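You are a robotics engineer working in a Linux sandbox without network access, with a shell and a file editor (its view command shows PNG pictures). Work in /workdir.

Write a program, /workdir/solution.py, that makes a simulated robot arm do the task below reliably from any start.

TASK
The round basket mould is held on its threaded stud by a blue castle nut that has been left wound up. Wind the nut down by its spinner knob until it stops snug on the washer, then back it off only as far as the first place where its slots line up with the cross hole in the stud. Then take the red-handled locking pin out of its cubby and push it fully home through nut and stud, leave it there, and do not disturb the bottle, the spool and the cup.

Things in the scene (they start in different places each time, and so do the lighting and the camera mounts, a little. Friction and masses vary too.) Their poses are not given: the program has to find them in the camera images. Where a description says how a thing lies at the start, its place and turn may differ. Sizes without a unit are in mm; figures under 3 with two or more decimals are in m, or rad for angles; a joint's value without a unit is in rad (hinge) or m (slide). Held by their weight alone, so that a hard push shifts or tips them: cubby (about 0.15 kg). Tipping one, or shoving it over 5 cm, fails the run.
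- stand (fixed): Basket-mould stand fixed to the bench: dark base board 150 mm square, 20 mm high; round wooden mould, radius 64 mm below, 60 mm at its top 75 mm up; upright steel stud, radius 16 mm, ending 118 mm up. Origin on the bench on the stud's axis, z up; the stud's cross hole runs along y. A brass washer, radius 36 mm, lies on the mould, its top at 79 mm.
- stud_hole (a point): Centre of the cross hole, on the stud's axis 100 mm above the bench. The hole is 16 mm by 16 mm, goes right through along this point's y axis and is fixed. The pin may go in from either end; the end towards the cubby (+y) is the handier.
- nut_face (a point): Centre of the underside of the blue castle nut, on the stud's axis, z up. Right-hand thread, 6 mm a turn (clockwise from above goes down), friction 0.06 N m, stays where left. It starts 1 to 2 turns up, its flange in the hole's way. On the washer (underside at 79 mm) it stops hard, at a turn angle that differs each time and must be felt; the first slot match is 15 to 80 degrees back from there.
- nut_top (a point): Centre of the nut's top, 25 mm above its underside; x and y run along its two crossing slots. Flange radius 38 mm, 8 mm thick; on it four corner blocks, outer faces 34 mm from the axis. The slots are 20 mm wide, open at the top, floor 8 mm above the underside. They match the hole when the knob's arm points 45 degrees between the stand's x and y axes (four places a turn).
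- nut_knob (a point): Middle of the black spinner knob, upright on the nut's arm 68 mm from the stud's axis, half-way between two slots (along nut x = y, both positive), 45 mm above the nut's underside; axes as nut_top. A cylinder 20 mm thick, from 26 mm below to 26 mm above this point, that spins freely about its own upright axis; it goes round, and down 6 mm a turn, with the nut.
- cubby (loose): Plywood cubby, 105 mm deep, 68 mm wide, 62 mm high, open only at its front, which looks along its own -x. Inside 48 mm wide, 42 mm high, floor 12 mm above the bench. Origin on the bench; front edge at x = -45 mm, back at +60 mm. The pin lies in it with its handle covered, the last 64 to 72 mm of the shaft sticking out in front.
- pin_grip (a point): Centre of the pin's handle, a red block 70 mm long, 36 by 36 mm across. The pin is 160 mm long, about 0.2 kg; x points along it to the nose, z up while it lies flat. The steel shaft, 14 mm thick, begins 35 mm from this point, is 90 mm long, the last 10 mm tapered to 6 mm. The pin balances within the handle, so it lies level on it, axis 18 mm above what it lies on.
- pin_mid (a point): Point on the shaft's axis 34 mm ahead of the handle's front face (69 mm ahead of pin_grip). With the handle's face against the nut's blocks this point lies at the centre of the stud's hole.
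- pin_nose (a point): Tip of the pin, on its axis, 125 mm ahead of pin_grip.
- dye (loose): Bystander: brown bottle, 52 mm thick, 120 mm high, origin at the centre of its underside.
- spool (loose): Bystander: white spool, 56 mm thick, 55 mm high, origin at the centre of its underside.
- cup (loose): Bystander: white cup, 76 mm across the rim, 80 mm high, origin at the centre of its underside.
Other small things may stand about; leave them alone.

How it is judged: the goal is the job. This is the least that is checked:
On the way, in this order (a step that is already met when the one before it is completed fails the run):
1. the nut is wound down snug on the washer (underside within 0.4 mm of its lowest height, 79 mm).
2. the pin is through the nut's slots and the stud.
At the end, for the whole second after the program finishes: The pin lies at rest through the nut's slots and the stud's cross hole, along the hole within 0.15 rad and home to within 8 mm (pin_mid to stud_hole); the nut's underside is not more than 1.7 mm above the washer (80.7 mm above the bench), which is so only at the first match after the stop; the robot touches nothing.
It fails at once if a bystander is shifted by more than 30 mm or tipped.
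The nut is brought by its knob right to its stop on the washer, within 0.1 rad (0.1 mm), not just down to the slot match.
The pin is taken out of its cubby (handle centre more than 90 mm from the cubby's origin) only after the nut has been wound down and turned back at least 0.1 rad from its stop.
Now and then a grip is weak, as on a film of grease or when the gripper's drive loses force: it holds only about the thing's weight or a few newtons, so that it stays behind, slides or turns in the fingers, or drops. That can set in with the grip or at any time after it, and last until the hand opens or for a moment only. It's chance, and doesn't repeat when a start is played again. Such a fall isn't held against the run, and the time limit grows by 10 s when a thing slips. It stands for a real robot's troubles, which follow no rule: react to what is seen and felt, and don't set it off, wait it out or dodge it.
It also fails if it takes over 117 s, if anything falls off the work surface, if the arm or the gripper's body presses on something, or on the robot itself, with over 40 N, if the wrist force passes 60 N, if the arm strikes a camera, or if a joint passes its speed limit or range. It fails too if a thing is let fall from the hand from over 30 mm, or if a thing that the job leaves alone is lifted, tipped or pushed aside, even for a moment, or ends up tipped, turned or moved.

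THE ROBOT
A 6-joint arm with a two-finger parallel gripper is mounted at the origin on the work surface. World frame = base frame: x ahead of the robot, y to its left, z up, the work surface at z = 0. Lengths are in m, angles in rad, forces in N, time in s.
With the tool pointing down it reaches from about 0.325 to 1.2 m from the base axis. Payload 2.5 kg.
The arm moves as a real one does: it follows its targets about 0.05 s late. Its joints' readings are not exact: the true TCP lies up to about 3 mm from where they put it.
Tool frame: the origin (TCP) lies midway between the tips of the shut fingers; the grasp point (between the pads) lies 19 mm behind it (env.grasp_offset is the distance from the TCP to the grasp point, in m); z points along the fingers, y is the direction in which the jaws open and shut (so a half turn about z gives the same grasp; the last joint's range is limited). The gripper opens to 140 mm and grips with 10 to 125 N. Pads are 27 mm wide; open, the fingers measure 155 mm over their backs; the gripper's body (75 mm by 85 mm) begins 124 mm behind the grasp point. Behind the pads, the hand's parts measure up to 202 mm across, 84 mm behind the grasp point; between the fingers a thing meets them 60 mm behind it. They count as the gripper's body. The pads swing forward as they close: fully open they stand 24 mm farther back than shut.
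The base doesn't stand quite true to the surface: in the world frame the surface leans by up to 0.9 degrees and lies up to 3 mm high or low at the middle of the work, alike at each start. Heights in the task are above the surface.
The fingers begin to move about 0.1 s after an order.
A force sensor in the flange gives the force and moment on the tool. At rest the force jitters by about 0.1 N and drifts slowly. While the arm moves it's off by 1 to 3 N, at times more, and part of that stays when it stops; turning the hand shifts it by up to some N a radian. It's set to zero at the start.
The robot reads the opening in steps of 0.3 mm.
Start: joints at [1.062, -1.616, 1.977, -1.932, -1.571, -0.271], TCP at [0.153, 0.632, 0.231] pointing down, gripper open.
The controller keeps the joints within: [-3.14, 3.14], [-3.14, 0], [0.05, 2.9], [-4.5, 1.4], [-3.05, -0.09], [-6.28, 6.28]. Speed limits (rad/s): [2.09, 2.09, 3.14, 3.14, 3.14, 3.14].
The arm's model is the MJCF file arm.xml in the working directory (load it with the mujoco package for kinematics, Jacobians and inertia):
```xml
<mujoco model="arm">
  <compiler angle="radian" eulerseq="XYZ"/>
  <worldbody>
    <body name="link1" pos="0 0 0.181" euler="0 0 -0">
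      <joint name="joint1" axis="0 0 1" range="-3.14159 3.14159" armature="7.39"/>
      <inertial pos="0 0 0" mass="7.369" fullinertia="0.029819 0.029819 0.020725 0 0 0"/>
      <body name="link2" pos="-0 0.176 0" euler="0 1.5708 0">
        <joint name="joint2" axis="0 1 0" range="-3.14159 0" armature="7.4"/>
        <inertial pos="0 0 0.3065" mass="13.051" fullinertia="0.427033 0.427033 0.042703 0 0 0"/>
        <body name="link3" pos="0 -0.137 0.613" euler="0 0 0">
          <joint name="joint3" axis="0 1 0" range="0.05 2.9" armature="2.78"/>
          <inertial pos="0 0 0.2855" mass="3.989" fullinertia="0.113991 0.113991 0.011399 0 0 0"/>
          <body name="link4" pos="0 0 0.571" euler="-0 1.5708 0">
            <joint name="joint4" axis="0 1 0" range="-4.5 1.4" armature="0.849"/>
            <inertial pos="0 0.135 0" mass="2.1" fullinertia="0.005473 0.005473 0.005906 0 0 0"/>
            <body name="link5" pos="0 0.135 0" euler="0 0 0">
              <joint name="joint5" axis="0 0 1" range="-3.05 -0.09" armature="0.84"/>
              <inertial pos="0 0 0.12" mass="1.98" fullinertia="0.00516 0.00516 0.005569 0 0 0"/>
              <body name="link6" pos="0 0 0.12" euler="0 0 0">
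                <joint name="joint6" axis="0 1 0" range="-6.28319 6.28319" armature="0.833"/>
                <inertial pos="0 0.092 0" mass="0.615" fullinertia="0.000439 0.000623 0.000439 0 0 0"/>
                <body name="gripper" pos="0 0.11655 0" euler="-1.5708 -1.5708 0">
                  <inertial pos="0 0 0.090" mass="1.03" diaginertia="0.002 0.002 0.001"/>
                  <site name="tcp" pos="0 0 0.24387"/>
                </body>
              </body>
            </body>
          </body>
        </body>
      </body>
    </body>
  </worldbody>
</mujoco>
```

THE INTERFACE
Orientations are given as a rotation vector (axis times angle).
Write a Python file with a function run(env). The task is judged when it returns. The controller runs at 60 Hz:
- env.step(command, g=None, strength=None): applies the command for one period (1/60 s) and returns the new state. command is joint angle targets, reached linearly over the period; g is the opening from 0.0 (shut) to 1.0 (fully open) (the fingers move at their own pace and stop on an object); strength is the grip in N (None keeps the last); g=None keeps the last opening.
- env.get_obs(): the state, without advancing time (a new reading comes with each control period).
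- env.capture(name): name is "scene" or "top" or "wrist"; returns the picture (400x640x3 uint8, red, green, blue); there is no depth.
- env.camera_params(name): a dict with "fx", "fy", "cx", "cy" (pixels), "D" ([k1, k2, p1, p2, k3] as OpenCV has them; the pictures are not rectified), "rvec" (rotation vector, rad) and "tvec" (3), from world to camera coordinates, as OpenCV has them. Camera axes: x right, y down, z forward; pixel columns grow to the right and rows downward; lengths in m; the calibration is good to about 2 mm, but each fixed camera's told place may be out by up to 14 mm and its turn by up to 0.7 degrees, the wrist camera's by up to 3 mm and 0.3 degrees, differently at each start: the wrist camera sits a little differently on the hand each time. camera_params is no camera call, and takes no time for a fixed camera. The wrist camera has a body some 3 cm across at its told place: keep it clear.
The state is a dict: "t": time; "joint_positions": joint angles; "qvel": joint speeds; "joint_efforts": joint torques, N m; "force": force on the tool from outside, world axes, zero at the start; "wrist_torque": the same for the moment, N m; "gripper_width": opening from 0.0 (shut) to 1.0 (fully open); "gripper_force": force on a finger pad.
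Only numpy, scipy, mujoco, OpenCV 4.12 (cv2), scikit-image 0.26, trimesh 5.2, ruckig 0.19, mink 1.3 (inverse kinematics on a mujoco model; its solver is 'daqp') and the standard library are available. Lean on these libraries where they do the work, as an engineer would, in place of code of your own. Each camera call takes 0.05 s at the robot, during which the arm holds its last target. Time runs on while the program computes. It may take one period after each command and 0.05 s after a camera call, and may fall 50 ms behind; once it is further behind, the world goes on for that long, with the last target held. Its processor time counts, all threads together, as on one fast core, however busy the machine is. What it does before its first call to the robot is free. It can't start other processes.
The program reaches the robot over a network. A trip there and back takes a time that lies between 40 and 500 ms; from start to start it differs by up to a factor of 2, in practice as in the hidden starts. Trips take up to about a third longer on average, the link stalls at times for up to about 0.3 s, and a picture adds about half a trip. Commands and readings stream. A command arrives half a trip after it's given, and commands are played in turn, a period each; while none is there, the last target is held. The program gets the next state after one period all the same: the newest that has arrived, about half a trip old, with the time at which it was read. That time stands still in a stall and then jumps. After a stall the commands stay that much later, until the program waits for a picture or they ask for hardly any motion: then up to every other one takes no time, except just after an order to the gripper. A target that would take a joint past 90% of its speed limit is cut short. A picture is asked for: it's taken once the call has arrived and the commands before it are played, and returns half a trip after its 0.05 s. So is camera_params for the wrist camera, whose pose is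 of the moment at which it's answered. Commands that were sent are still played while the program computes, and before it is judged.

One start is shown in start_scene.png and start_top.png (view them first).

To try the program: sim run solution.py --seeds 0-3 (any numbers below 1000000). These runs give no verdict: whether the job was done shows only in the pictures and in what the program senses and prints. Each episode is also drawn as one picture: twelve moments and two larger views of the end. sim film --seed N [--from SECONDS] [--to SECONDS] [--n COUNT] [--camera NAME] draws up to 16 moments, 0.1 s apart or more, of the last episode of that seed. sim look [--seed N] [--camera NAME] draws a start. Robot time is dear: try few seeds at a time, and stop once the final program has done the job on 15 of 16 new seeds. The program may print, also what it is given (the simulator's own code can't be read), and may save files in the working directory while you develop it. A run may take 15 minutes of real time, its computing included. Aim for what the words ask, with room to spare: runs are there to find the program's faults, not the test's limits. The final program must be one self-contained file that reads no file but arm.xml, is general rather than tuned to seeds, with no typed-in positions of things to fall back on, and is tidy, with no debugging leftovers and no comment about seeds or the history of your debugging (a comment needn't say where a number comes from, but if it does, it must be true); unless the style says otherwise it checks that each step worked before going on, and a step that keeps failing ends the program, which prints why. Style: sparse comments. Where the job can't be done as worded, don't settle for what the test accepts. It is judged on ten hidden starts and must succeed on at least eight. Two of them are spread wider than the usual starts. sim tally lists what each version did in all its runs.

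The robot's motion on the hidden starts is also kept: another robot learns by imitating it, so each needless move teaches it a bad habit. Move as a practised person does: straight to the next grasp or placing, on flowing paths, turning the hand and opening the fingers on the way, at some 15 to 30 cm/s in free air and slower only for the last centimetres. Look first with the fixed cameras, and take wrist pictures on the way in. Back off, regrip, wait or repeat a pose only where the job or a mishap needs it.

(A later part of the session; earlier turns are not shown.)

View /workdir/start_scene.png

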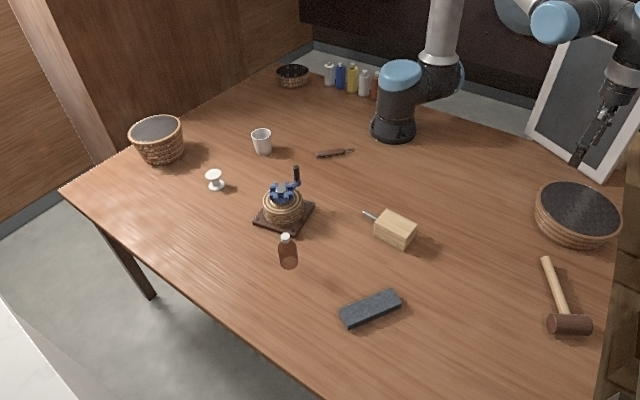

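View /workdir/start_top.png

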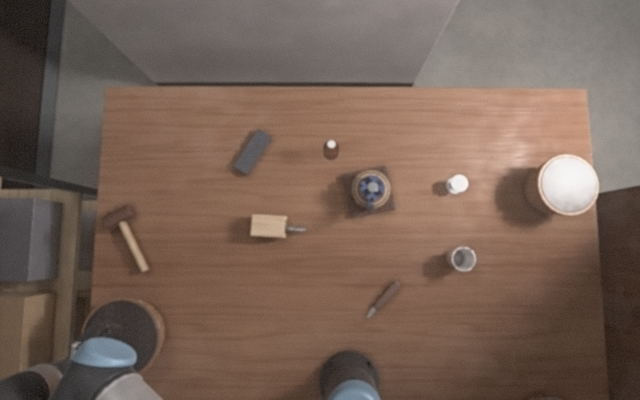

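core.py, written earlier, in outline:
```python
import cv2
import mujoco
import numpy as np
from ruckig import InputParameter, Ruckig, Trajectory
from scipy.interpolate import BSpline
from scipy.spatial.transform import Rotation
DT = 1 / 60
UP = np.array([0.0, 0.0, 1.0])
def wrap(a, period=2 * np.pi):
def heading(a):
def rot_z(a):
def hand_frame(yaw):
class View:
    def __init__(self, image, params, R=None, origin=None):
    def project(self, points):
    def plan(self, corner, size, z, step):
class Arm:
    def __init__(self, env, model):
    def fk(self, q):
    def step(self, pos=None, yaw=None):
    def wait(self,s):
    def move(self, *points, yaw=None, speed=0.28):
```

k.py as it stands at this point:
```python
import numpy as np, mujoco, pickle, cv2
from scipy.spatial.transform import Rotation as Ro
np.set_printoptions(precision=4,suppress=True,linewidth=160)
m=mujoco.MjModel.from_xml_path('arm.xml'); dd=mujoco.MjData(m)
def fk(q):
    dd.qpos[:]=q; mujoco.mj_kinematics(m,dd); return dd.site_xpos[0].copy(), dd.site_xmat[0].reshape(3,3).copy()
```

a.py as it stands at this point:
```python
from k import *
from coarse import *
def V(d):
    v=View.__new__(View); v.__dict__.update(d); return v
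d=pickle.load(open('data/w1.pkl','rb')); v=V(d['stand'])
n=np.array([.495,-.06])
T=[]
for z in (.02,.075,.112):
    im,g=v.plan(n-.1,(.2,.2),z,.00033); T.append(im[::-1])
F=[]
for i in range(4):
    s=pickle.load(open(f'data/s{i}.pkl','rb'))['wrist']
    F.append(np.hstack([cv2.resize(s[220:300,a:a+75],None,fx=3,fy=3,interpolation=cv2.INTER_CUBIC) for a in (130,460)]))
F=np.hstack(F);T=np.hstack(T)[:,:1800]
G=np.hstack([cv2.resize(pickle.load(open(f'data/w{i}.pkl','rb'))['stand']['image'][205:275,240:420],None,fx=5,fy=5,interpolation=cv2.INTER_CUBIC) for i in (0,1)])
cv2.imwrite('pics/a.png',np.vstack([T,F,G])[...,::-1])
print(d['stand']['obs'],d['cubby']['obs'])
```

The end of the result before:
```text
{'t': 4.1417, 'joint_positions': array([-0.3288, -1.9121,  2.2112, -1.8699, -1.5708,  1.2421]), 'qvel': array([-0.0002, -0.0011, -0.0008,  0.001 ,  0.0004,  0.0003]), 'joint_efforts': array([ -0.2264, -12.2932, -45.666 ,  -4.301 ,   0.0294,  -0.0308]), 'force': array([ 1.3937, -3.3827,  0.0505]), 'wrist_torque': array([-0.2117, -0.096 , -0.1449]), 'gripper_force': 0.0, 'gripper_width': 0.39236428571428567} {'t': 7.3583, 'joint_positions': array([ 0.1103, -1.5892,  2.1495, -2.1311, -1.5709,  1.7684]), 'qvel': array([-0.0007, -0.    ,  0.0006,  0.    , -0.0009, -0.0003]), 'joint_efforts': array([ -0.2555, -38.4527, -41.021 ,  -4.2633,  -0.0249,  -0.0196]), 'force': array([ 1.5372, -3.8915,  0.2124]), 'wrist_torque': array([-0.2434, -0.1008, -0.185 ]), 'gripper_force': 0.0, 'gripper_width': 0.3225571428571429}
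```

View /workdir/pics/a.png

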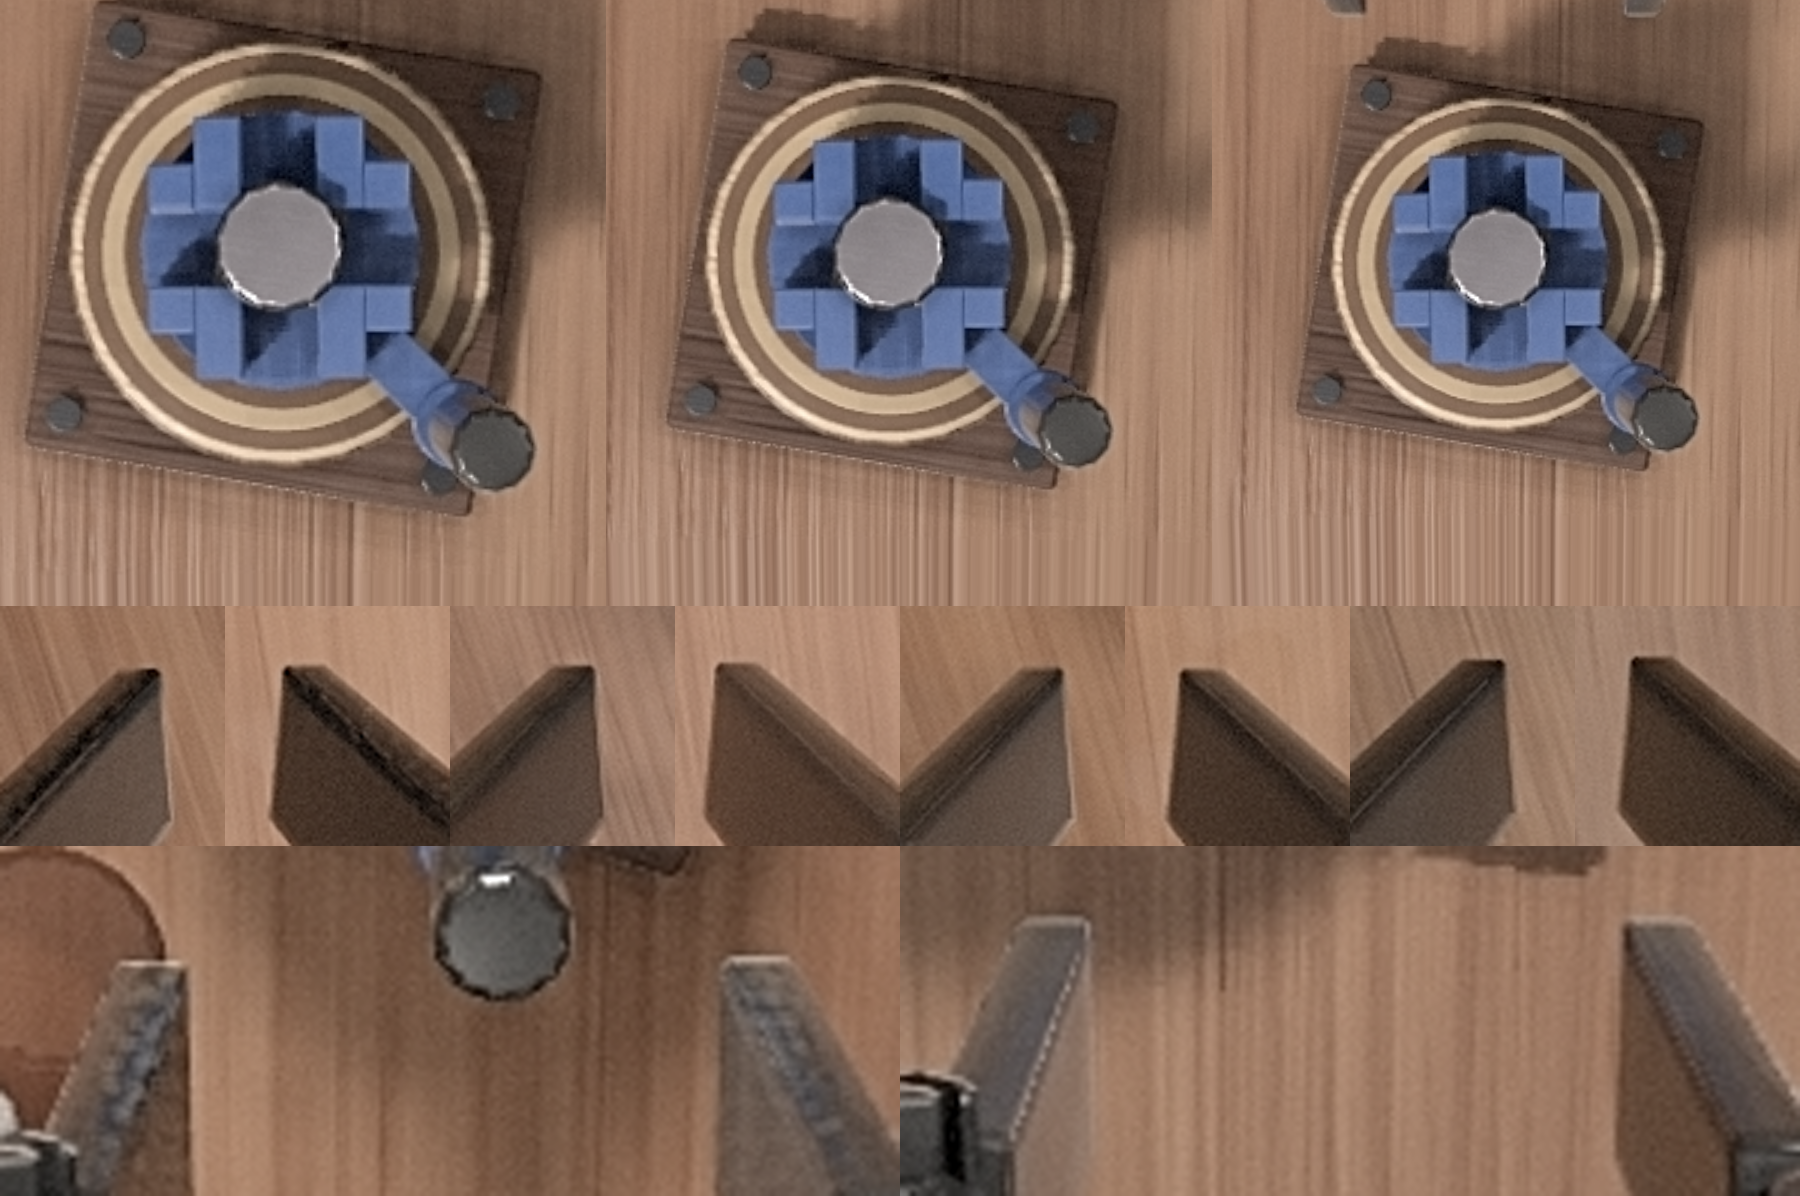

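```bash
cd /workdir; cat > vis.py <<'E'
from core import *
from scipy.optimize import least_squares
from scipy.ndimage import gaussian_filter1d

def tones(image):
    r, g, b = cv2.split(image.astype(np.float32))
    total = r + g + b + 30
    light, blue, red = 0.25 * np.log(total), (b - r) / total, (r - g) / total
    return {"light": light, "dark": -light, "blue": blue, "unblue": -blue, "red": red, "ply": 0.3 * light - red}

def box(x0, x1, y0, y1, z0, z1):
    return np.array([[x, y, z] for x in (x0, x1) for y in (y0, y1) for z in (z0, z1)]) / 1000

def drum(radius, *levels, at=(0, 0), n=32):
    a = np.arange(n) * 2 * np.pi / n
    return np.vstack([np.c_[at[0] + radius * np.cos(a), at[1] + radius * np.sin(a), np.full(n, z)] for z in levels]) / 1000

def place(solids, R, p):
    return [s @ R.T + p for s in solids]

def sample(image, uv):
    return cv2.remap(image, uv.astype(np.float32), None, cv2.INTER_LINEAR, borderMode=cv2.BORDER_REPLICATE)

def outline(view, groups, margin):
    """Points on the visible outlines of groups of convex solids; later groups hide earlier ones."""
    hulls, start = [], 0
    for g, (tone, solids) in enumerate(groups):
        for solid in solids:
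            uv = view.project(solid)
            i = cv2.convexHull(uv.astype(np.float32), returnPoints=False).ravel()
            hulls.append((g, uv[i], start + i))
            start += len(solid)
    rows = []
    for h, (g, uv, i) in enumerate(hulls):
        if groups[g][0]:
            side = np.roll(uv, -1, 0) - uv
            run = np.r_[0, np.cumsum(np.hypot(*side.T))]
            s = np.arange(1, run[-1], 2.0)
            k = np.searchsorted(run, s) - 1
            t = (s - run[k]) / np.diff(run)[k]
            normal = side[k, ::-1] * [1, -1] / np.diff(run)[k, None]
            rows.append(np.c_[np.full((len(s), 2), (g, h)), i[k], np.roll(i, -1)[k], t, uv[k] + t[:, None] * side[k], normal])
    rows = np.vstack(rows)
    uv = rows[:, 5:7]
    keep = np.all((uv > 4) & (uv < np.array(view.image.shape[1::-1]) - 5), 1)
    for h, (g, corners, _) in enumerate(hulls):
        side = np.roll(corners, -1, 0) - corners
        normal = side[:, ::-1] * [1, -1] / (np.hypot(*side.T)[:, None] + 1e-9)
        outside = (uv @ normal.T - (corners * normal).sum(1)).max(1)
        same = ((uv + rows[:, 7:9]) @ normal.T - (corners * normal).sum(1)).max(1)
        keep &= ~((rows[:, 0] < g) & (outside < margin)) & ~((rows[:, 0] == g) & (rows[:, 1] != h) & (same < 0.5))
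    rows = rows[keep]
    return rows[:, 0].astype(int), rows[:, 2].astype(int), rows[:, 3].astype(int), rows[:, 4:5], rows[:, 5:7], rows[:, 7:9]

def fit(view, model, guess, spread, reaches=(7, 4, 2.5, 2), dbg=None):
    """Fits model(x) to the picture's edges. Returns x and, per group, the share of its outline that was found."""
    guess, spread = np.array(guess, float), np.array(spread, float)
    x, tone = guess.copy(), tones(view.image)
    def corners(x):
        return view.project(np.vstack([s for _, solids in model(x) for s in solids]))
    for reach in reaches:
        groups = model(x)
        g, i, j, t, uv, normal = outline(view, groups, 2.0)
        steps = np.arange(-reach - 1.5, reach + 1.6, 0.5)
        drop = np.zeros((len(g), len(steps)))
        for k in np.unique(g):
            rays = uv[g == k, None] + steps[:, None] * normal[g == k, None]
            drop[g == k] = -2 * gaussian_filter1d(sample(tone[groups[k][0]], rays), 1.5, order=1, mode="nearest")
        peak = 3 + (drop * (1 - 0.4 * (steps / reach) ** 2))[:, 3:-3].argmax(1)
        n = np.arange(len(g))
        peak += drop[n[:, None], peak[:, None] + [-1, 0, 1]].argmax(1) - 1
        a, b, c = (drop[n, peak + d] for d in (-1, 0, 1))
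        offset = steps[peak] + 0.25 * np.clip((c - a) / np.maximum(2 * b - a - c, 1e-6), -1, 1)
        weight = np.clip(b / 0.025, 0, 1) * (b >= np.maximum(a, c))
        here = corners(x)
        moves = [(corners(x + 0.01 * d) - here) / 0.01 for d in np.diag(spread)]
        J = np.stack([(((1 - t) * m[i] + t * m[j]) * normal).sum(1) for m in moves], 1)
        d = np.zeros(len(x))
        for _ in range(8):
            w = weight / (1 + ((J @ d - offset) / (0.25 * reach)) ** 2)
            d = np.linalg.solve(J.T @ (J * w[:, None]) + 2 * np.eye(len(x)), J.T @ (w * offset) + 2 * (guess - x) / spread)
        x += d * spread
    found = (abs(J @ d - offset) < 1.2) & (weight > 0.3)
    if dbg is not None: dbg.update(uv=uv,hit=uv+offset[:,None]*normal,found=found,res=[np.median((offset-J@d)[(g==k)&found]) if ((g==k)&found).any() else 0 for k in range(len(groups))])
    return x, np.array([found[g == k].sum() / max((g == k).sum(), 5) for k in range(len(groups))])

def pads(width, tip, length=30):
    return [box(-13.5, 13.5, s * width * 500, s * (width * 500 + 7.5), tip - length, tip) for s in (-1, 1)]

BOARD = [box(-75, 75, -75, 75, 0, 20)]
BOLTS = [drum(5.5, 22, at=(x, y), n=16) for x in (-62, 62) for y in (-62, 62)]
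MOULD = [np.vstack([drum(64, 20), drum(61, 75)])]
BLOCKS = [s for k in range(4) for s in place([box(10, 22, 14, 34, 8, 25), box(14, 34, 10, 22, 8, 25)], rot_z(k * np.pi / 2), 0)]
NUT = [drum(38, 0, 8)] + place(BLOCKS, rot_z(np.pi / 4), 0) + [box(30, 68, -8, 8, 8, 18)]
KNOB_SIDE = [drum(13, 8, 71, at=(68, 0), n=16)]
KNOB_TOP = [drum(10, 71, at=(68, 0), n=24)]
RINGS = [drum(48, 75, n=48)], [drum(42, 75, n=48)]
STUD = [drum(16, 100, 118)], [drum(16, 118)]

def stand_model(x):
    """x: the stand's origin and yaw, the knob's bearing, the nut's height, the stand's lean."""
    lean = np.array([[1, 0, x[6]], [0, 1, x[7]], [-x[6], -x[7], 1]])
    base = lambda s: place(s, lean @ rot_z(x[3]), x[:3])
    nut = lambda s: place(s, lean @ rot_z(x[4]), x[:3] + lean[:, 2] * x[5])
    return [("dark", base(BOARD)), ("blue", base(BOLTS)), (None, base(MOULD)), ("light", base(RINGS[0])), ("dark", base(RINGS[1])),
            ("blue", nut(NUT)), (None, base(STUD[0])), ("unblue", base(STUD[1])), (None, nut(KNOB_SIDE)), ("dark", nut(KNOB_TOP))]

def spot_nut(view, corner, size, step):
    image, grid = view.plan(corner, size, 0.105, step)
    n = int(0.066 / step)
    r = np.hypot(*np.mgrid[-n:n + 1, -n:n + 1]) * step
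    ring, rim = (r > 0.018) & (r < 0.036), (r > 0.043) & (r < 0.06)
    score = cv2.filter2D(np.clip(tones(image)["blue"], -0.08, 0.12), -1, ring / ring.sum() - rim / rim.sum())
    best = np.unravel_index(score.argmax(), score.shape)
    return grid[best] * [1, 1, 0], score[best]

def best_turn(view, centre, turns, terms):
    """The turn about centre at which the weighted tones at the given points add up highest."""
    tone = tones(view.image)
    R = np.array([rot_z(a) for a in turns])
    score = sum(w * sample(tone[name], view.project(points @ R.transpose(0, 2, 1) + centre)).mean(1) for w, name, points in terms)
    return turns[score.argmax()]

def square(half, z):
    side = np.c_[np.full(24, half), np.linspace(-68, 68, 24), np.full(24, z)] / 1000
    return np.vstack([side @ rot_z(k * np.pi / 2) for k in range(4)])

def guess_stand(view, near):
    centre, score = spot_nut(view, near[:2] - 0.1, (0.2, 0.2), 0.0015)
    arm = np.array([[r, y, 104] for r in range(42, 60, 2) for y in (-5, 0, 5)]) / 1000
    knob = best_turn(view, centre, np.radians(np.arange(0, 360, 2)), [(1, "blue", arm), (0.5, "dark", drum(5, 159, at=(68, 0)))])
    bolts = np.vstack([drum(3, 22, at=(x, y), n=8) for x in (-62, 62) for y in (-62, 62)])
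    yaw = best_turn(view, centre, np.radians(np.arange(-45, 45)), [(1, "dark", square(70, 20)), (-1, "dark", square(81, 10)), (0.5, "blue", bolts)])
    return np.r_[centre, yaw, knob, 0.088, 0, 0]
SS=[.005,.005,.004,.05,.1,.004,.01,.01]
E
cat > dv.py <<'E'
from vis import *
import pickle,time
np.set_printoptions(precision=4,suppress=True,linewidth=170)
def V(d):
    v=View.__new__(View); v.__dict__.update(d); return v
def draw(v,dbg,S=4,size=(900,900)):
    c=(dbg['uv'].min(0)+dbg['uv'].max(0))/2; S=min(S,size[0]/(np.ptp(dbg['uv'][:,0])+30),size[1]/(np.ptp(dbg['uv'][:,1])+30))
    o=np.array(size)/2-c*S
    im=cv2.warpAffine(v.image,np.array([[S,0,o[0]],[0,S,o[1]]]),size,flags=cv2.INTER_CUBIC)
    for p,h,f in zip(dbg['uv'],dbg['hit'],dbg['found']):
        cv2.circle(im,tuple(np.round(p*S+o).astype(int)),1,(0,255,0) if f else (255,0,0),-1)
        if f: cv2.circle(im,tuple(np.round(h*S+o).astype(int)),0,(255,255,0),-1)
    return im[...,::-1]
E
cat > a.py <<'E'
from dv import *
from k import fk
T=[]
for i in range(8):
    d=pickle.load(open(f'data/s{i}.pkl','rb')); v=View(d['wrist'],d['wrist_p']); p,R=fk(d['obs']['joint_positions'])
    D={}
    def model(x): return [("dark",place(pads(.14,-24),R,p+R@x)),(None,place([box(-14,14,s*69,s*80,-100,-52) for s in (-1,1)],R,p+R@x))]
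    x,q=fit(v,model,[0,0,0],[.003]*3,(10,6,3,2),D); print(x*1000,q,D['res'])
    if i<2:T.append(draw(v,D,5,(1800,250)))
U=[]
for i,n in ((0,[.669,-.038,0]),(1,[.492,-.044,0])):
  for k in ('stand','stand2'):
    v=V(pickle.load(open(f'data/w{i}.pkl','rb'))[k]); t=time.time()
    g=guess_stand(v,np.array(n)); D={}; t1=time.time()
    x,q=fit(v,stand_model,g,SS,dbg=D); print(g,'\n',x,q,np.array(D['res']),t1-t,time.time()-t1)
    if k=='stand':U.append(draw(v,D))
cv2.imwrite('pics/a.png',np.vstack(T+[np.hstack(U)]))
E
python a.py
```

View /workdir/pics/a.png

```text
[-2.7375  0.7428 -3.3415] [0.6423 0.    ] [np.float64(-0.09747426462615771), 0]
[-2.4286 -1.9163 -2.7995] [0.6129 0.    ] [np.float64(-0.13454926242105783), 0]
[-3.3927  0.7965 -2.0983] [0.7295 0.    ] [np.float64(-0.1300991919429322), 0]
[-1.3352  0.205  -3.7095] [0.7073 0.    ] [np.float64(-0.18244933415724462), 0]
[-0.6344  0.2089  0.0729] [0.6033 0.    ] [np.float64(-0.03125326752218821), 0]
[ 0.5472  0.9145 -1.0726] [0.7 0. ] [np.float64(-0.12783469494783112), 0]
[-1.2169  0.9474 -4.6704] [0.64 0.  ] [np.float64(-0.08781084097509348), 0]
[-1.5148 -0.5083 -3.2587] [0.6016 0.    ] [np.float64(-0.11622913161433052), 0]
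[ 0.6635 -0.0375  0.     -0.3491  1.6406  0.088   0.      0.    ] 
 [ 0.664  -0.0374  0.0011 -0.3464  1.6364  0.091   0.0027 -0.0102] [0.8464 0.8194 0.     0.012  0.0204 0.8396 0.     0.5882 0.     0.8667] [-0.0814  0.3247  0.     -0.0018 -0.4984  0.2823  0.      0.3925  0.     -0.7554] 0.008003711700439453 0.047944068908691406
[ 0.6635 -0.039   0.     -0.3316  1.6406  0.088   0.      0.    ] 
 [ 0.6635 -0.0383  0.0016 -0.3487  1.6293  0.0887  0.0051 -0.0038] [0.8063 0.9206 0.     0.0104 0.48   0.7895 0.     0.4706 0.     0.6379] [-0.0496  0.5284  0.     -0.5577 -0.2274  0.1286  0.      0.0438  0.     -0.458 ] 0.008337259292602539 0.051863908767700195
[ 0.4895 -0.045   0.     -0.1571  5.4803  0.088   0.      0.    ] 
 [ 0.4884 -0.0455 -0.0009 -0.1645  5.5058  0.0926  0.0049 -0.0014] [0.9199 0.8305 0.     0.     0.1622 0.8534 0.     0.6716 0.     0.46  ] [-0.0658 -0.0008  0.      0.     -0.5336  0.3539  0.      0.1749  0.      0.0853] 0.007214546203613281 0.04674220085144043
[ 0.488  -0.0465  0.     -0.1396  5.5152  0.088   0.      0.    ] 
 [ 0.4881 -0.0461 -0.0001 -0.1644  5.514   0.0912  0.0082  0.004 ] [0.9756 0.7258 0.     0.0055 0.3958 0.8969 0.     0.6667 0.     0.    ] [-0.0432  0.1538  0.     -1.0429 -0.1331  0.1367  0.      0.1153  0.      0.    ] 0.008013248443603516 0.05057501792907715
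```

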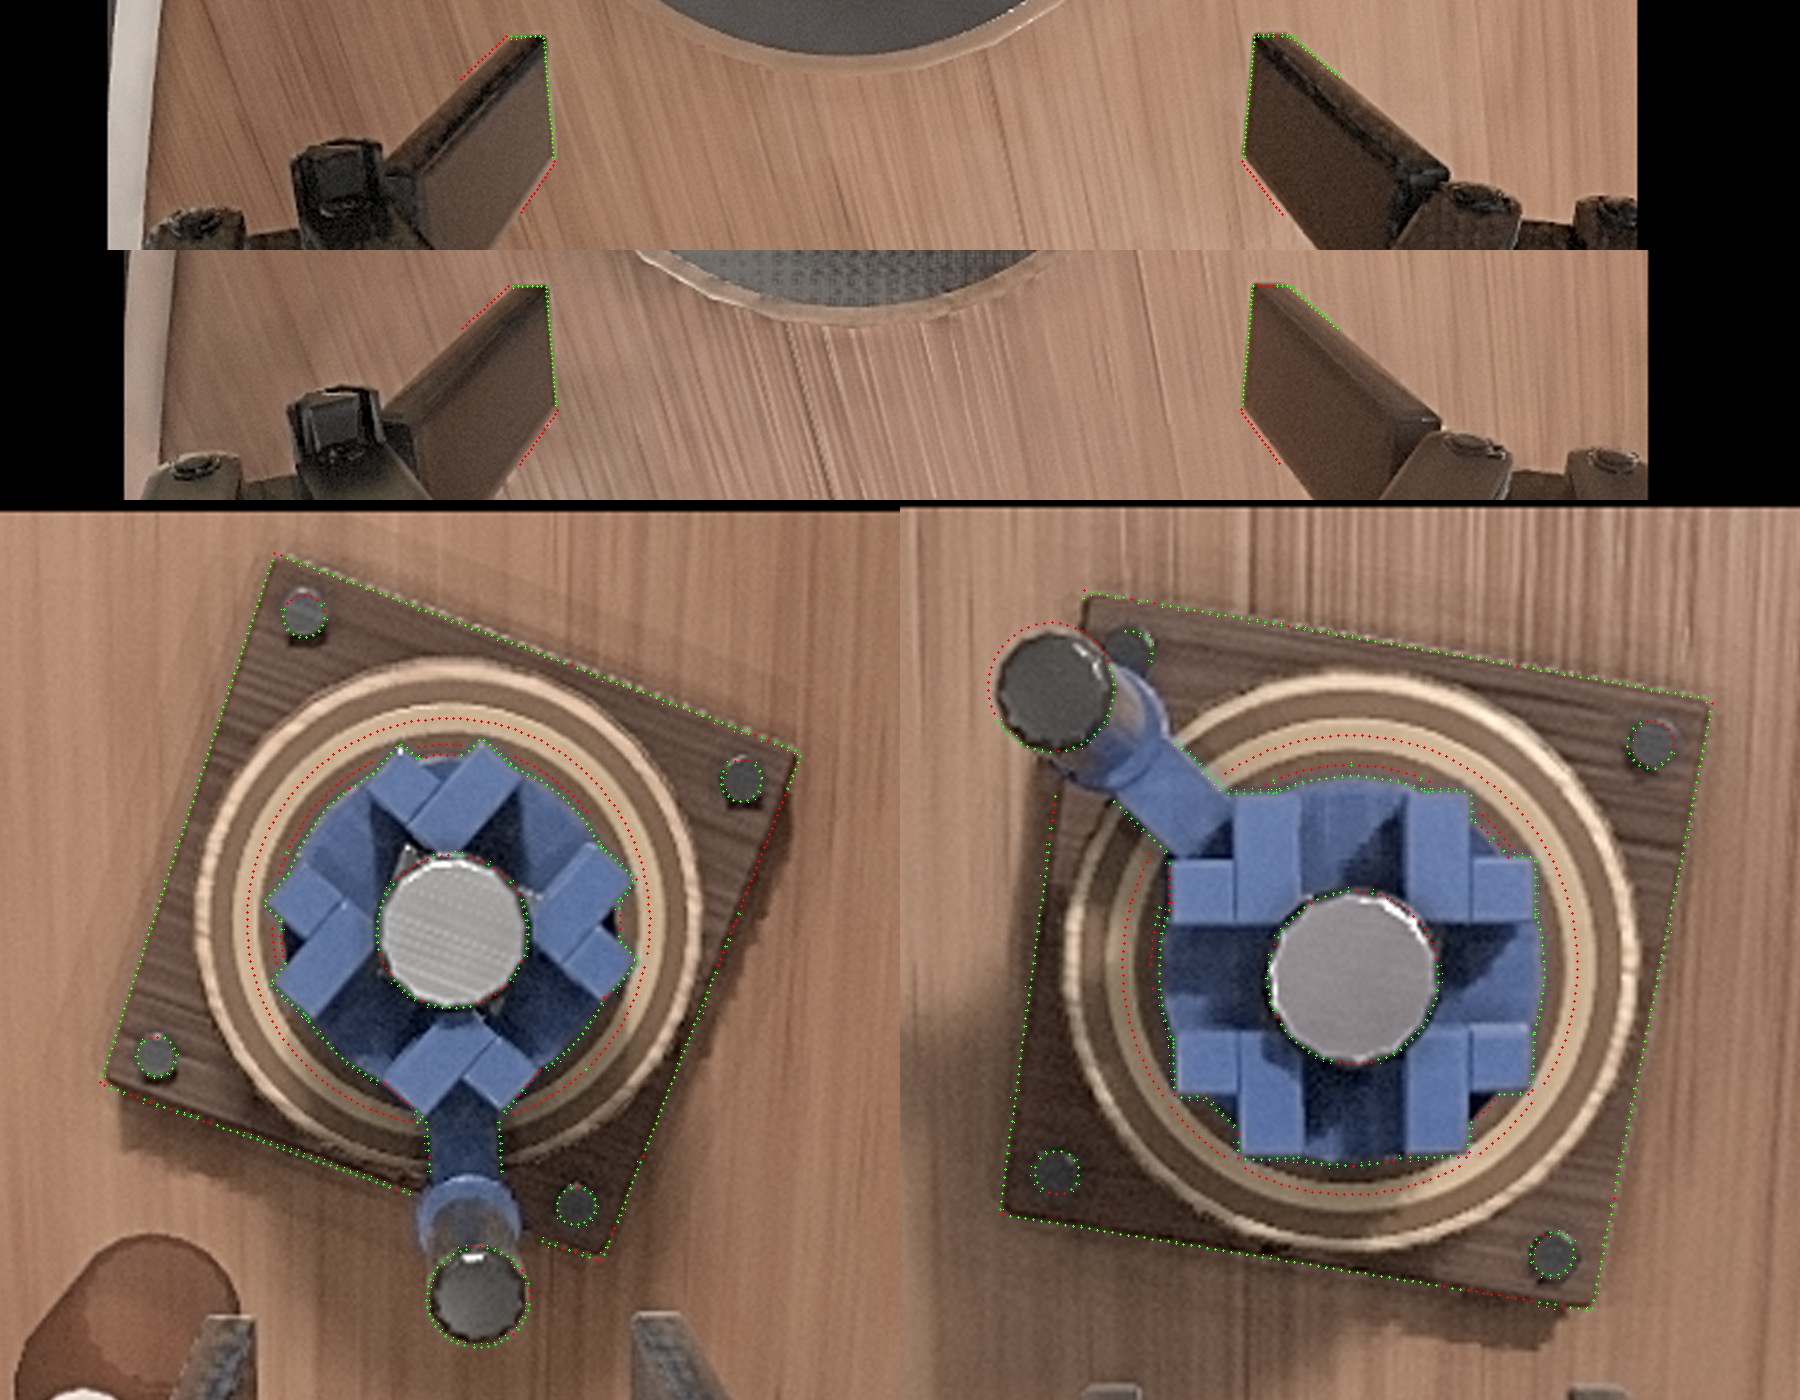

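```bash
cd /workdir; sed -i 's/^RINGS = .*/RINGS = [drum(57, 75, n=48)], [drum(51, 75, n=48)], [drum(45, 75, n=48)]/; s/("light", base(RINGS\[0\])), ("dark", base(RINGS\[1\])),/("dark", base(RINGS[0])), ("light", base(RINGS[1])), ("dark", base(RINGS[2])),/; s/drum(10, 71, at=(68, 0), n=24)/drum(9.6, 71, at=(68, 0), n=24)/' vis.py
cat > grab3.py <<'E'
import pickle,glob
def run(env):
    model=mujoco.MjModel.from_xml_path('arm.xml')
    top=View(env.capture('top'),env.camera_params('top'))
    a=Arm(env,model)
    out={}
    def sv(k):
        a.wait(.1); v=a.look(); out[k]=dict(v.__dict__); out[k]['obs']=a.obs; return v
    v=sv('start'); p,R=a.fk(a.q)
    x,q=fit(v,lambda x:[("dark",place(pads(.14,-26.5),R,p+R@x)),(None,place([box(-15,15,s*68,s*80,-100,-34) for s in (-1,1)],R,p+R@x))],[0,0,0],[.003]*3,(10,6,3,2))
    print('eye',x,q); a.eye_pos-=x
    n,_=find_nut(top)
    a.opening=.05
    a.move([n[0]-.12,n[1]+.06,.22],yaw=-np.pi/2); v=sv('stand')
    x,q=fit(v,stand_model,guess_stand(v,n),SS); print(x,q); out['x']=x
    c=x[:3].copy(); th0=th=x[4]; zg=x[2]+x[5]+.071-.032
    k=c+.068*heading(th)
    a.move([k[0],k[1],.22],[k[0],k[1],zg],yaw=x[3]-np.pi/2)
    a.wait(.4); f0=a.obs['force']; out['i0']=len(a.log)
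    a.opening=0; a.strength=15; a.wait(1.2)
    P=a.pos.copy()
    for d in (heading(th),UP):
        for t in np.arange(0,2,DT): a.step(P+.002*np.sin(np.pi*t)*d)
    out['i1']=len(a.log); w=0
    while th>th0-13.2:
        p=a.fk(a.obs['joint_positions'])[0]; r=(p-c)*[1,1,0]; r/=np.linalg.norm(r); F=a.obs['force']-f0
        Ft=F@np.cross(UP,r)
        if Ft>10 or a.obs['gripper_width']<.05: print('stop',th-th0,F);break
        c+=r*(F@r)*.0002*DT
        w+=np.clip((1.8 if th>th0-5.5 else .3)-w,-.06,.06)
        th-=w*DT
        k=c+.068*heading(th); a.step([k[0],k[1],zg+(th-th0)*.006/2/np.pi])
    a.wait(.6); print(c)
    for i in range(60):
        th+=.4*DT;k=c+.068*heading(th); a.step([k[0],k[1],zg+(th-th0)*.006/2/np.pi])
    a.wait(.5)
    out['log']=np.array(a.log); out['c']=c
    pickle.dump(out,open(f"data/c{len(glob.glob('data/c*.pkl'))}.pkl",'wb'))
E
(cat core.py; sed '1d;/^if __name__/,$d' coarse.py; sed 1d vis.py; cat grab3.py) > t.py; sim run t.py --seeds 0
cat > pl.py <<'E'
import numpy as np,cv2
def plot(t,rows,path,W=1800,H=230):
    ims=[]
    for name,ys in rows:
        ys=np.array(ys).reshape(len(t),-1); im=np.full((H,W,3),255,np.uint8); lo,hi=ys.min(),ys.max()+1e-9
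        X=lambda t_:(60+(t_-t[0])/(t[-1]-t[0])*(W-70)); Y=lambda y:H-15-(y-lo)/(hi-lo)*(H-30)
        for y in np.linspace(lo,hi,5): cv2.line(im,(60,int(Y(y))),(W,int(Y(y))),(225,)*3);cv2.putText(im,f'{y:.1f}',(0,int(Y(y))+4),0,.45,(0,0,0))
        for s in range(int(t[0])+1,int(t[-1])+1): cv2.line(im,(int(X(s)),0),(int(X(s)),H),(225,)*3);cv2.putText(im,str(s),(int(X(s)),H-2),0,.4,(0,0,0))
        for j in range(ys.shape[1]): cv2.polylines(im,[np.c_[X(t),Y(ys[:,j])].astype(np.int32)],False,[(0,0,255),(0,150,0),(255,0,0),(0,0,0)][j],1,16)
        cv2.putText(im,name,(70,14),0,.55,(0,0,0)); ims.append(im)
    cv2.imwrite(path,np.vstack(ims))
E
cat > a.py <<'E'
from dv import *; from pl import plot; import sys
d=pickle.load(open(f'data/c{sys.argv[1]}.pkl','rb')); L=d['log'][d['i0']:]; c=d['c']
F=L[:,7:10]-L[0,7:10]; r=(L[:,4:7]-c)*[1,1,0]; rr=np.linalg.norm(r,axis=1); r/=rr[:,None]; tg=np.cross(UP,r)
th=np.unwrap(np.arctan2(r[:,1],r[:,0])); tc=np.unwrap(np.arctan2(*(L[:,1:3]-c[:2]).T[::-1]))
plot(L[:,0],[('Fr Ft Fz',np.c_[(F*r).sum(1),(F*tg).sum(1),F[:,2]]),('r',rr*1e3),('th',np.degrees(np.c_[th,tc])),('lead mm',(th-tc)*68),('w, gf',np.c_[L[:,13]*1e3,L[:,14]])],'pics/a.png')
i=(F*tg).sum(1).argmax()
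for j in range(i-30,i+70,4): print(L[j,0],round((th[j]-th[i])*68,2),round(F[j]@tg[j],1),L[j,13:],np.degrees(th[j]-th[0]))
v=V(d['stand']);D={};x,q=fit(v,stand_model,d['x'],SS,dbg=D);print(x,q,np.array(D['res']));cv2.imwrite('pics/b.png',draw(v,D))
E
python a.py 0
```

View /workdir/pics/a.png

View /workdir/pics/b.png

```text
seed 0: ran (31.91 s, 0.07 s of it while the program computed)
  peaks (forces smoothed over 0.04 s; joint_speed as a share of its limit): {'wrist_N': 34.76, 'joint_speed': 0.29}
  printed:
    eye [0. 0. 0.] [0. 0.]
    [ 0.66439257 -0.03816218  0.00224095 -0.35094005  1.6454571   0.08805777
      0.00188221 -0.00708416] [0.7375     0.8125     0.         1.         1.         1.
     0.55958549 0.         0.54411765 0.         0.8372093 ]
    stop -9.894999999999946 [11.45295181 -1.58639257 -2.19584877]
    [ 0.66656323 -0.03855351  0.00224095]
seed 0 drawn, picture: /workdir/pics/film_11_0.png
1 run
28.3 7.04 13.3 [ 0.0189 18.717 ] -559.862974688968
28.3667 5.99 16.4 [ 0.0189 18.9587] -560.7507726184233
28.4083 5.32 18.6 [ 0.0189 19.2412] -561.3106031690835
28.4167 5.17 18.5 [ 0.0189 19.3083] -561.4423453026768
28.4167 5.17 18.5 [ 0.0189 19.3083] -561.4423453026768
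28.4167 5.17 18.5 [ 0.0189 19.3083] -561.4423453026768
28.7 0.72 31.8 [ 0.0189 23.6118] -565.1880355455482
28.775 -0.01 33.3 [ 0.0189 24.5654] -565.8078915687909
28.8333 0.02 33.7 [ 0.0189 24.5455] -565.7773158428134
28.8833 0.02 33.6 [ 0.0189 24.5633] -565.7760703709232
28.9667 0.05 33.6 [ 0.0189 24.5803] -565.7565299282363
29.0333 0.04 33.4 [ 0.0189 24.5845] -565.7617605753694
29.0917 0.04 33.3 [ 0.0189 24.5851] -565.7661557051649
29.1583 0.43 31.7 [ 0.0189 24.1712] -565.4365210281362
29.225 1.62 27.4 [ 0.0189 22.8835] -564.4309629489284
29.2917 3.03 22.7 [ 0.0189 21.6081] -563.2468348221304
29.3583 4.4 17.9 [ 0.0189 20.5826] -562.0866908241505
29.4333 5.98 12.5 [ 0.0189 19.7718] -560.7571276238048
29.4917 7.15 8.3 [ 0.0189 19.2811] -559.7695262456393
29.5417 8.25 5.2 [ 0.0189 19.0134] -558.8435019741945
29.6083 9.65 0.2 [ 0.0189 19.0663] -557.6686959389234
29.7 11.71 -1.2 [ 0.0189 19.1604] -555.9268355356456
29.7667 13.51 -1.8 [ 0.0189 19.1542] -554.4120037332895
29.8333 15.32 -1.7 [ 0.0189 19.1492] -552.8845195318071
29.9083 17.36 -1.5 [ 0.0189 19.1664] -551.169806575129
[ 0.6644 -0.0381  0.0023 -0.3512  1.6462  0.0881  0.0019 -0.0081] [0.7292 0.7969 0.     1.     1.     1.     0.5492 0.     0.5294 0.     0.8372] [-0.2664  0.3585  0.     -0.0264  0.3804 -0.0277 -0.0798  0.     -0.1128  0.      0.2567]
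```

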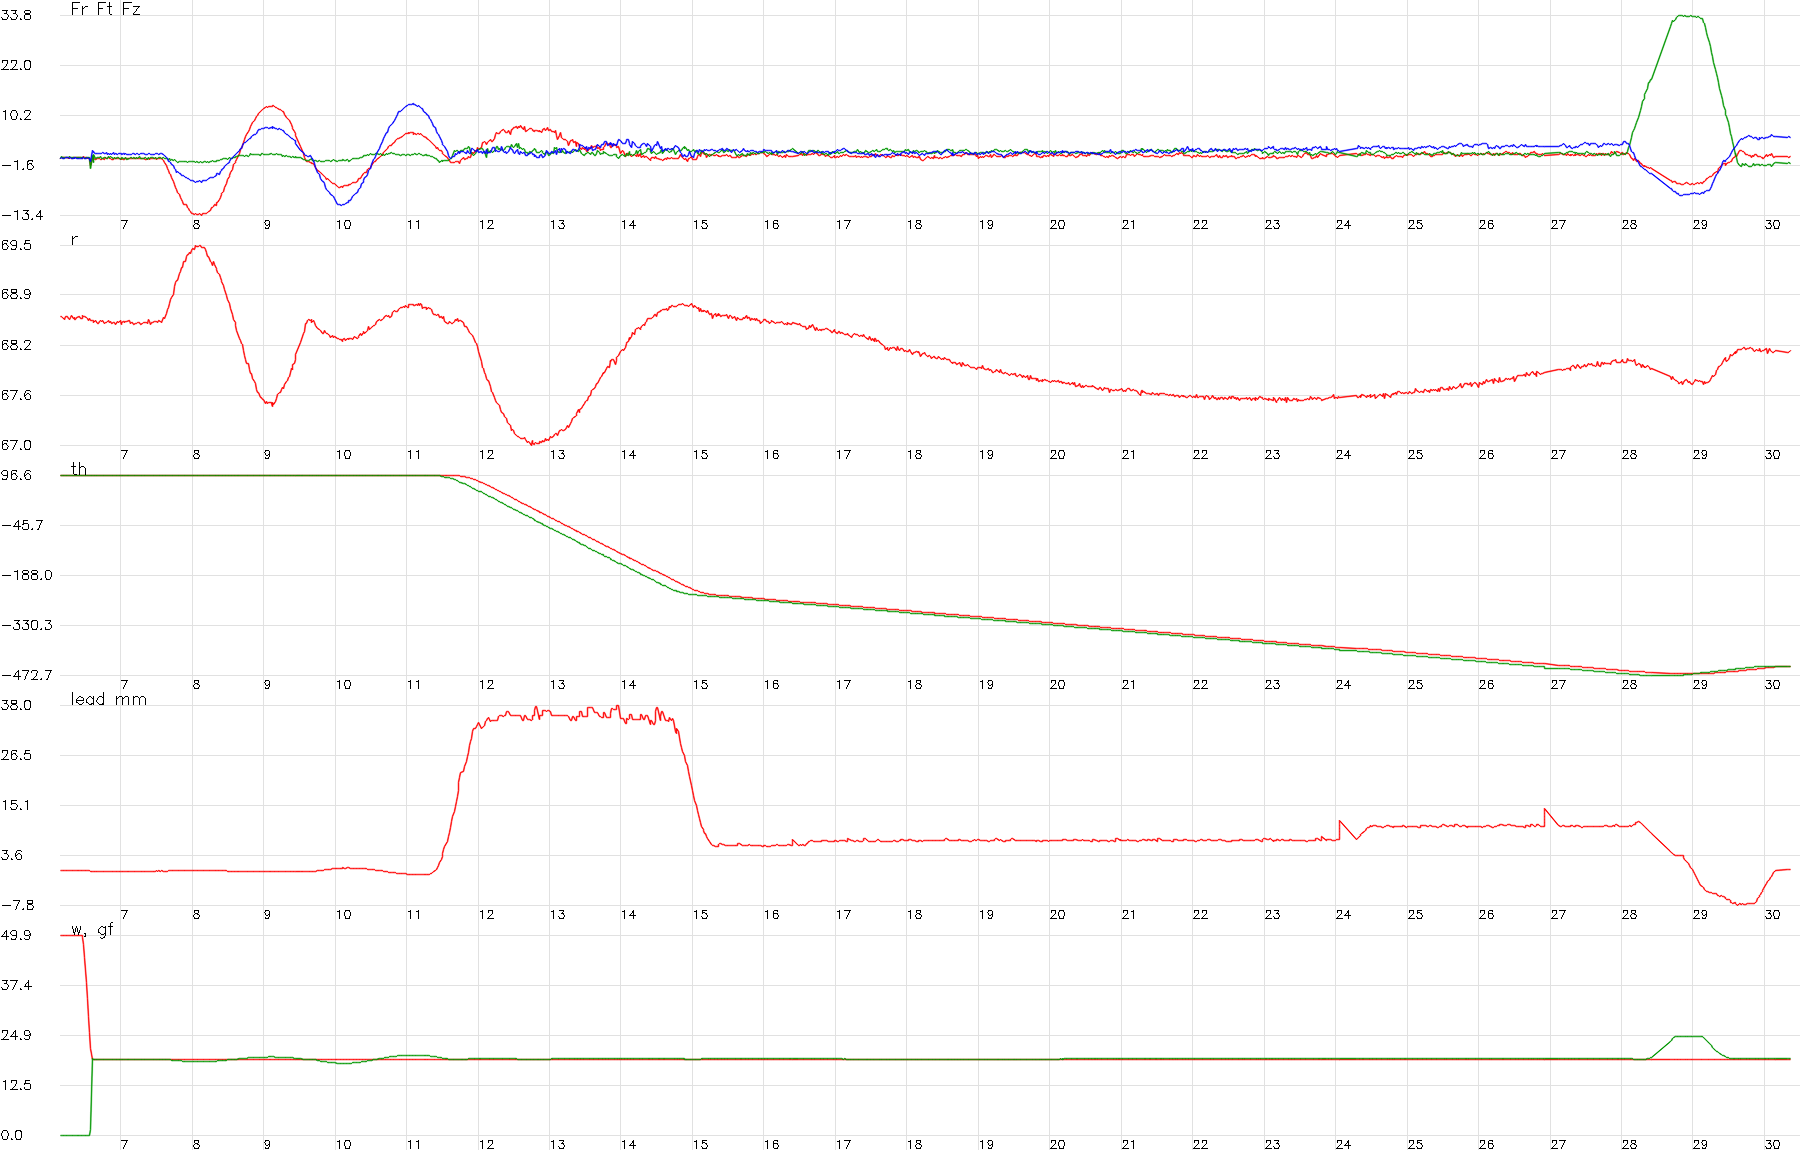

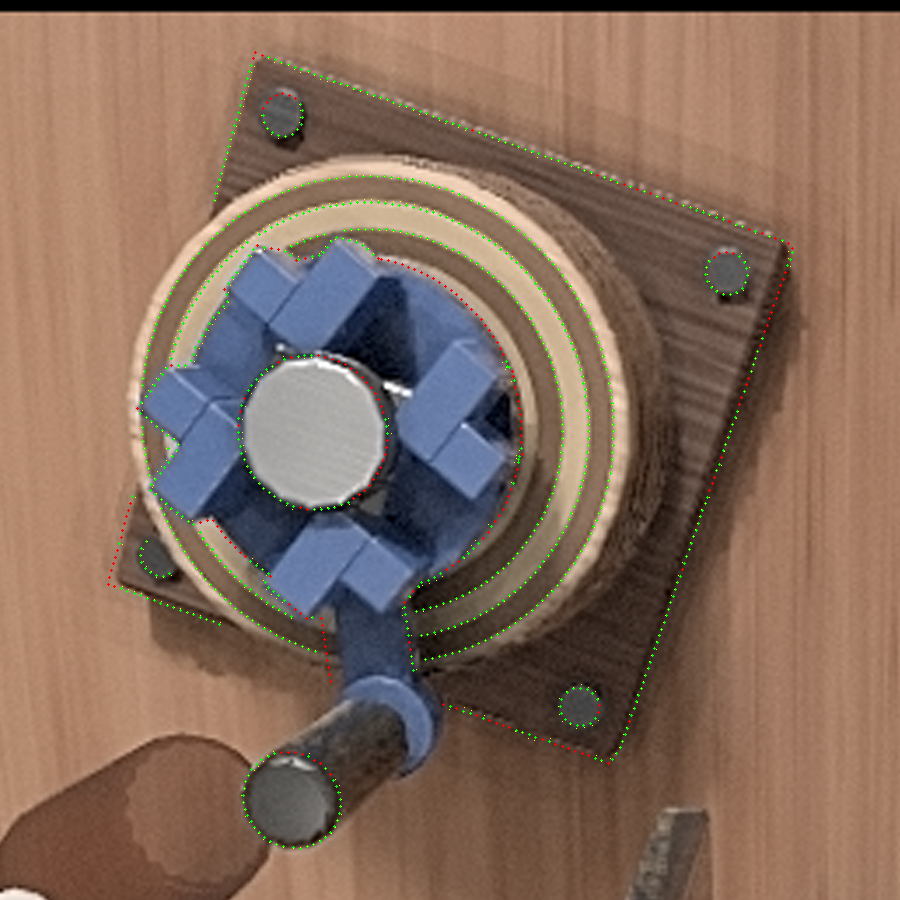

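```bash
cd /workdir; mkdir -p tops; for s in $(seq 100 139); do f=$(sim look --seed $s --camera top | sed 's/.*: //'); mv $f tops/$s.png; done
cat > a.py <<'E'
from dv import *; import glob
P=pickle.load(open('data/s0.pkl','rb'))['top_p']
T=[cv2.imread(f)[100:330,190:520] for f in sorted(glob.glob('tops/*.png'))]
cv2.imwrite('pics/a.png',np.vstack([np.hstack(T[i:i+6]) for i in range(0,36,6)]))
E
python a.py
```

View /workdir/pics/a.png

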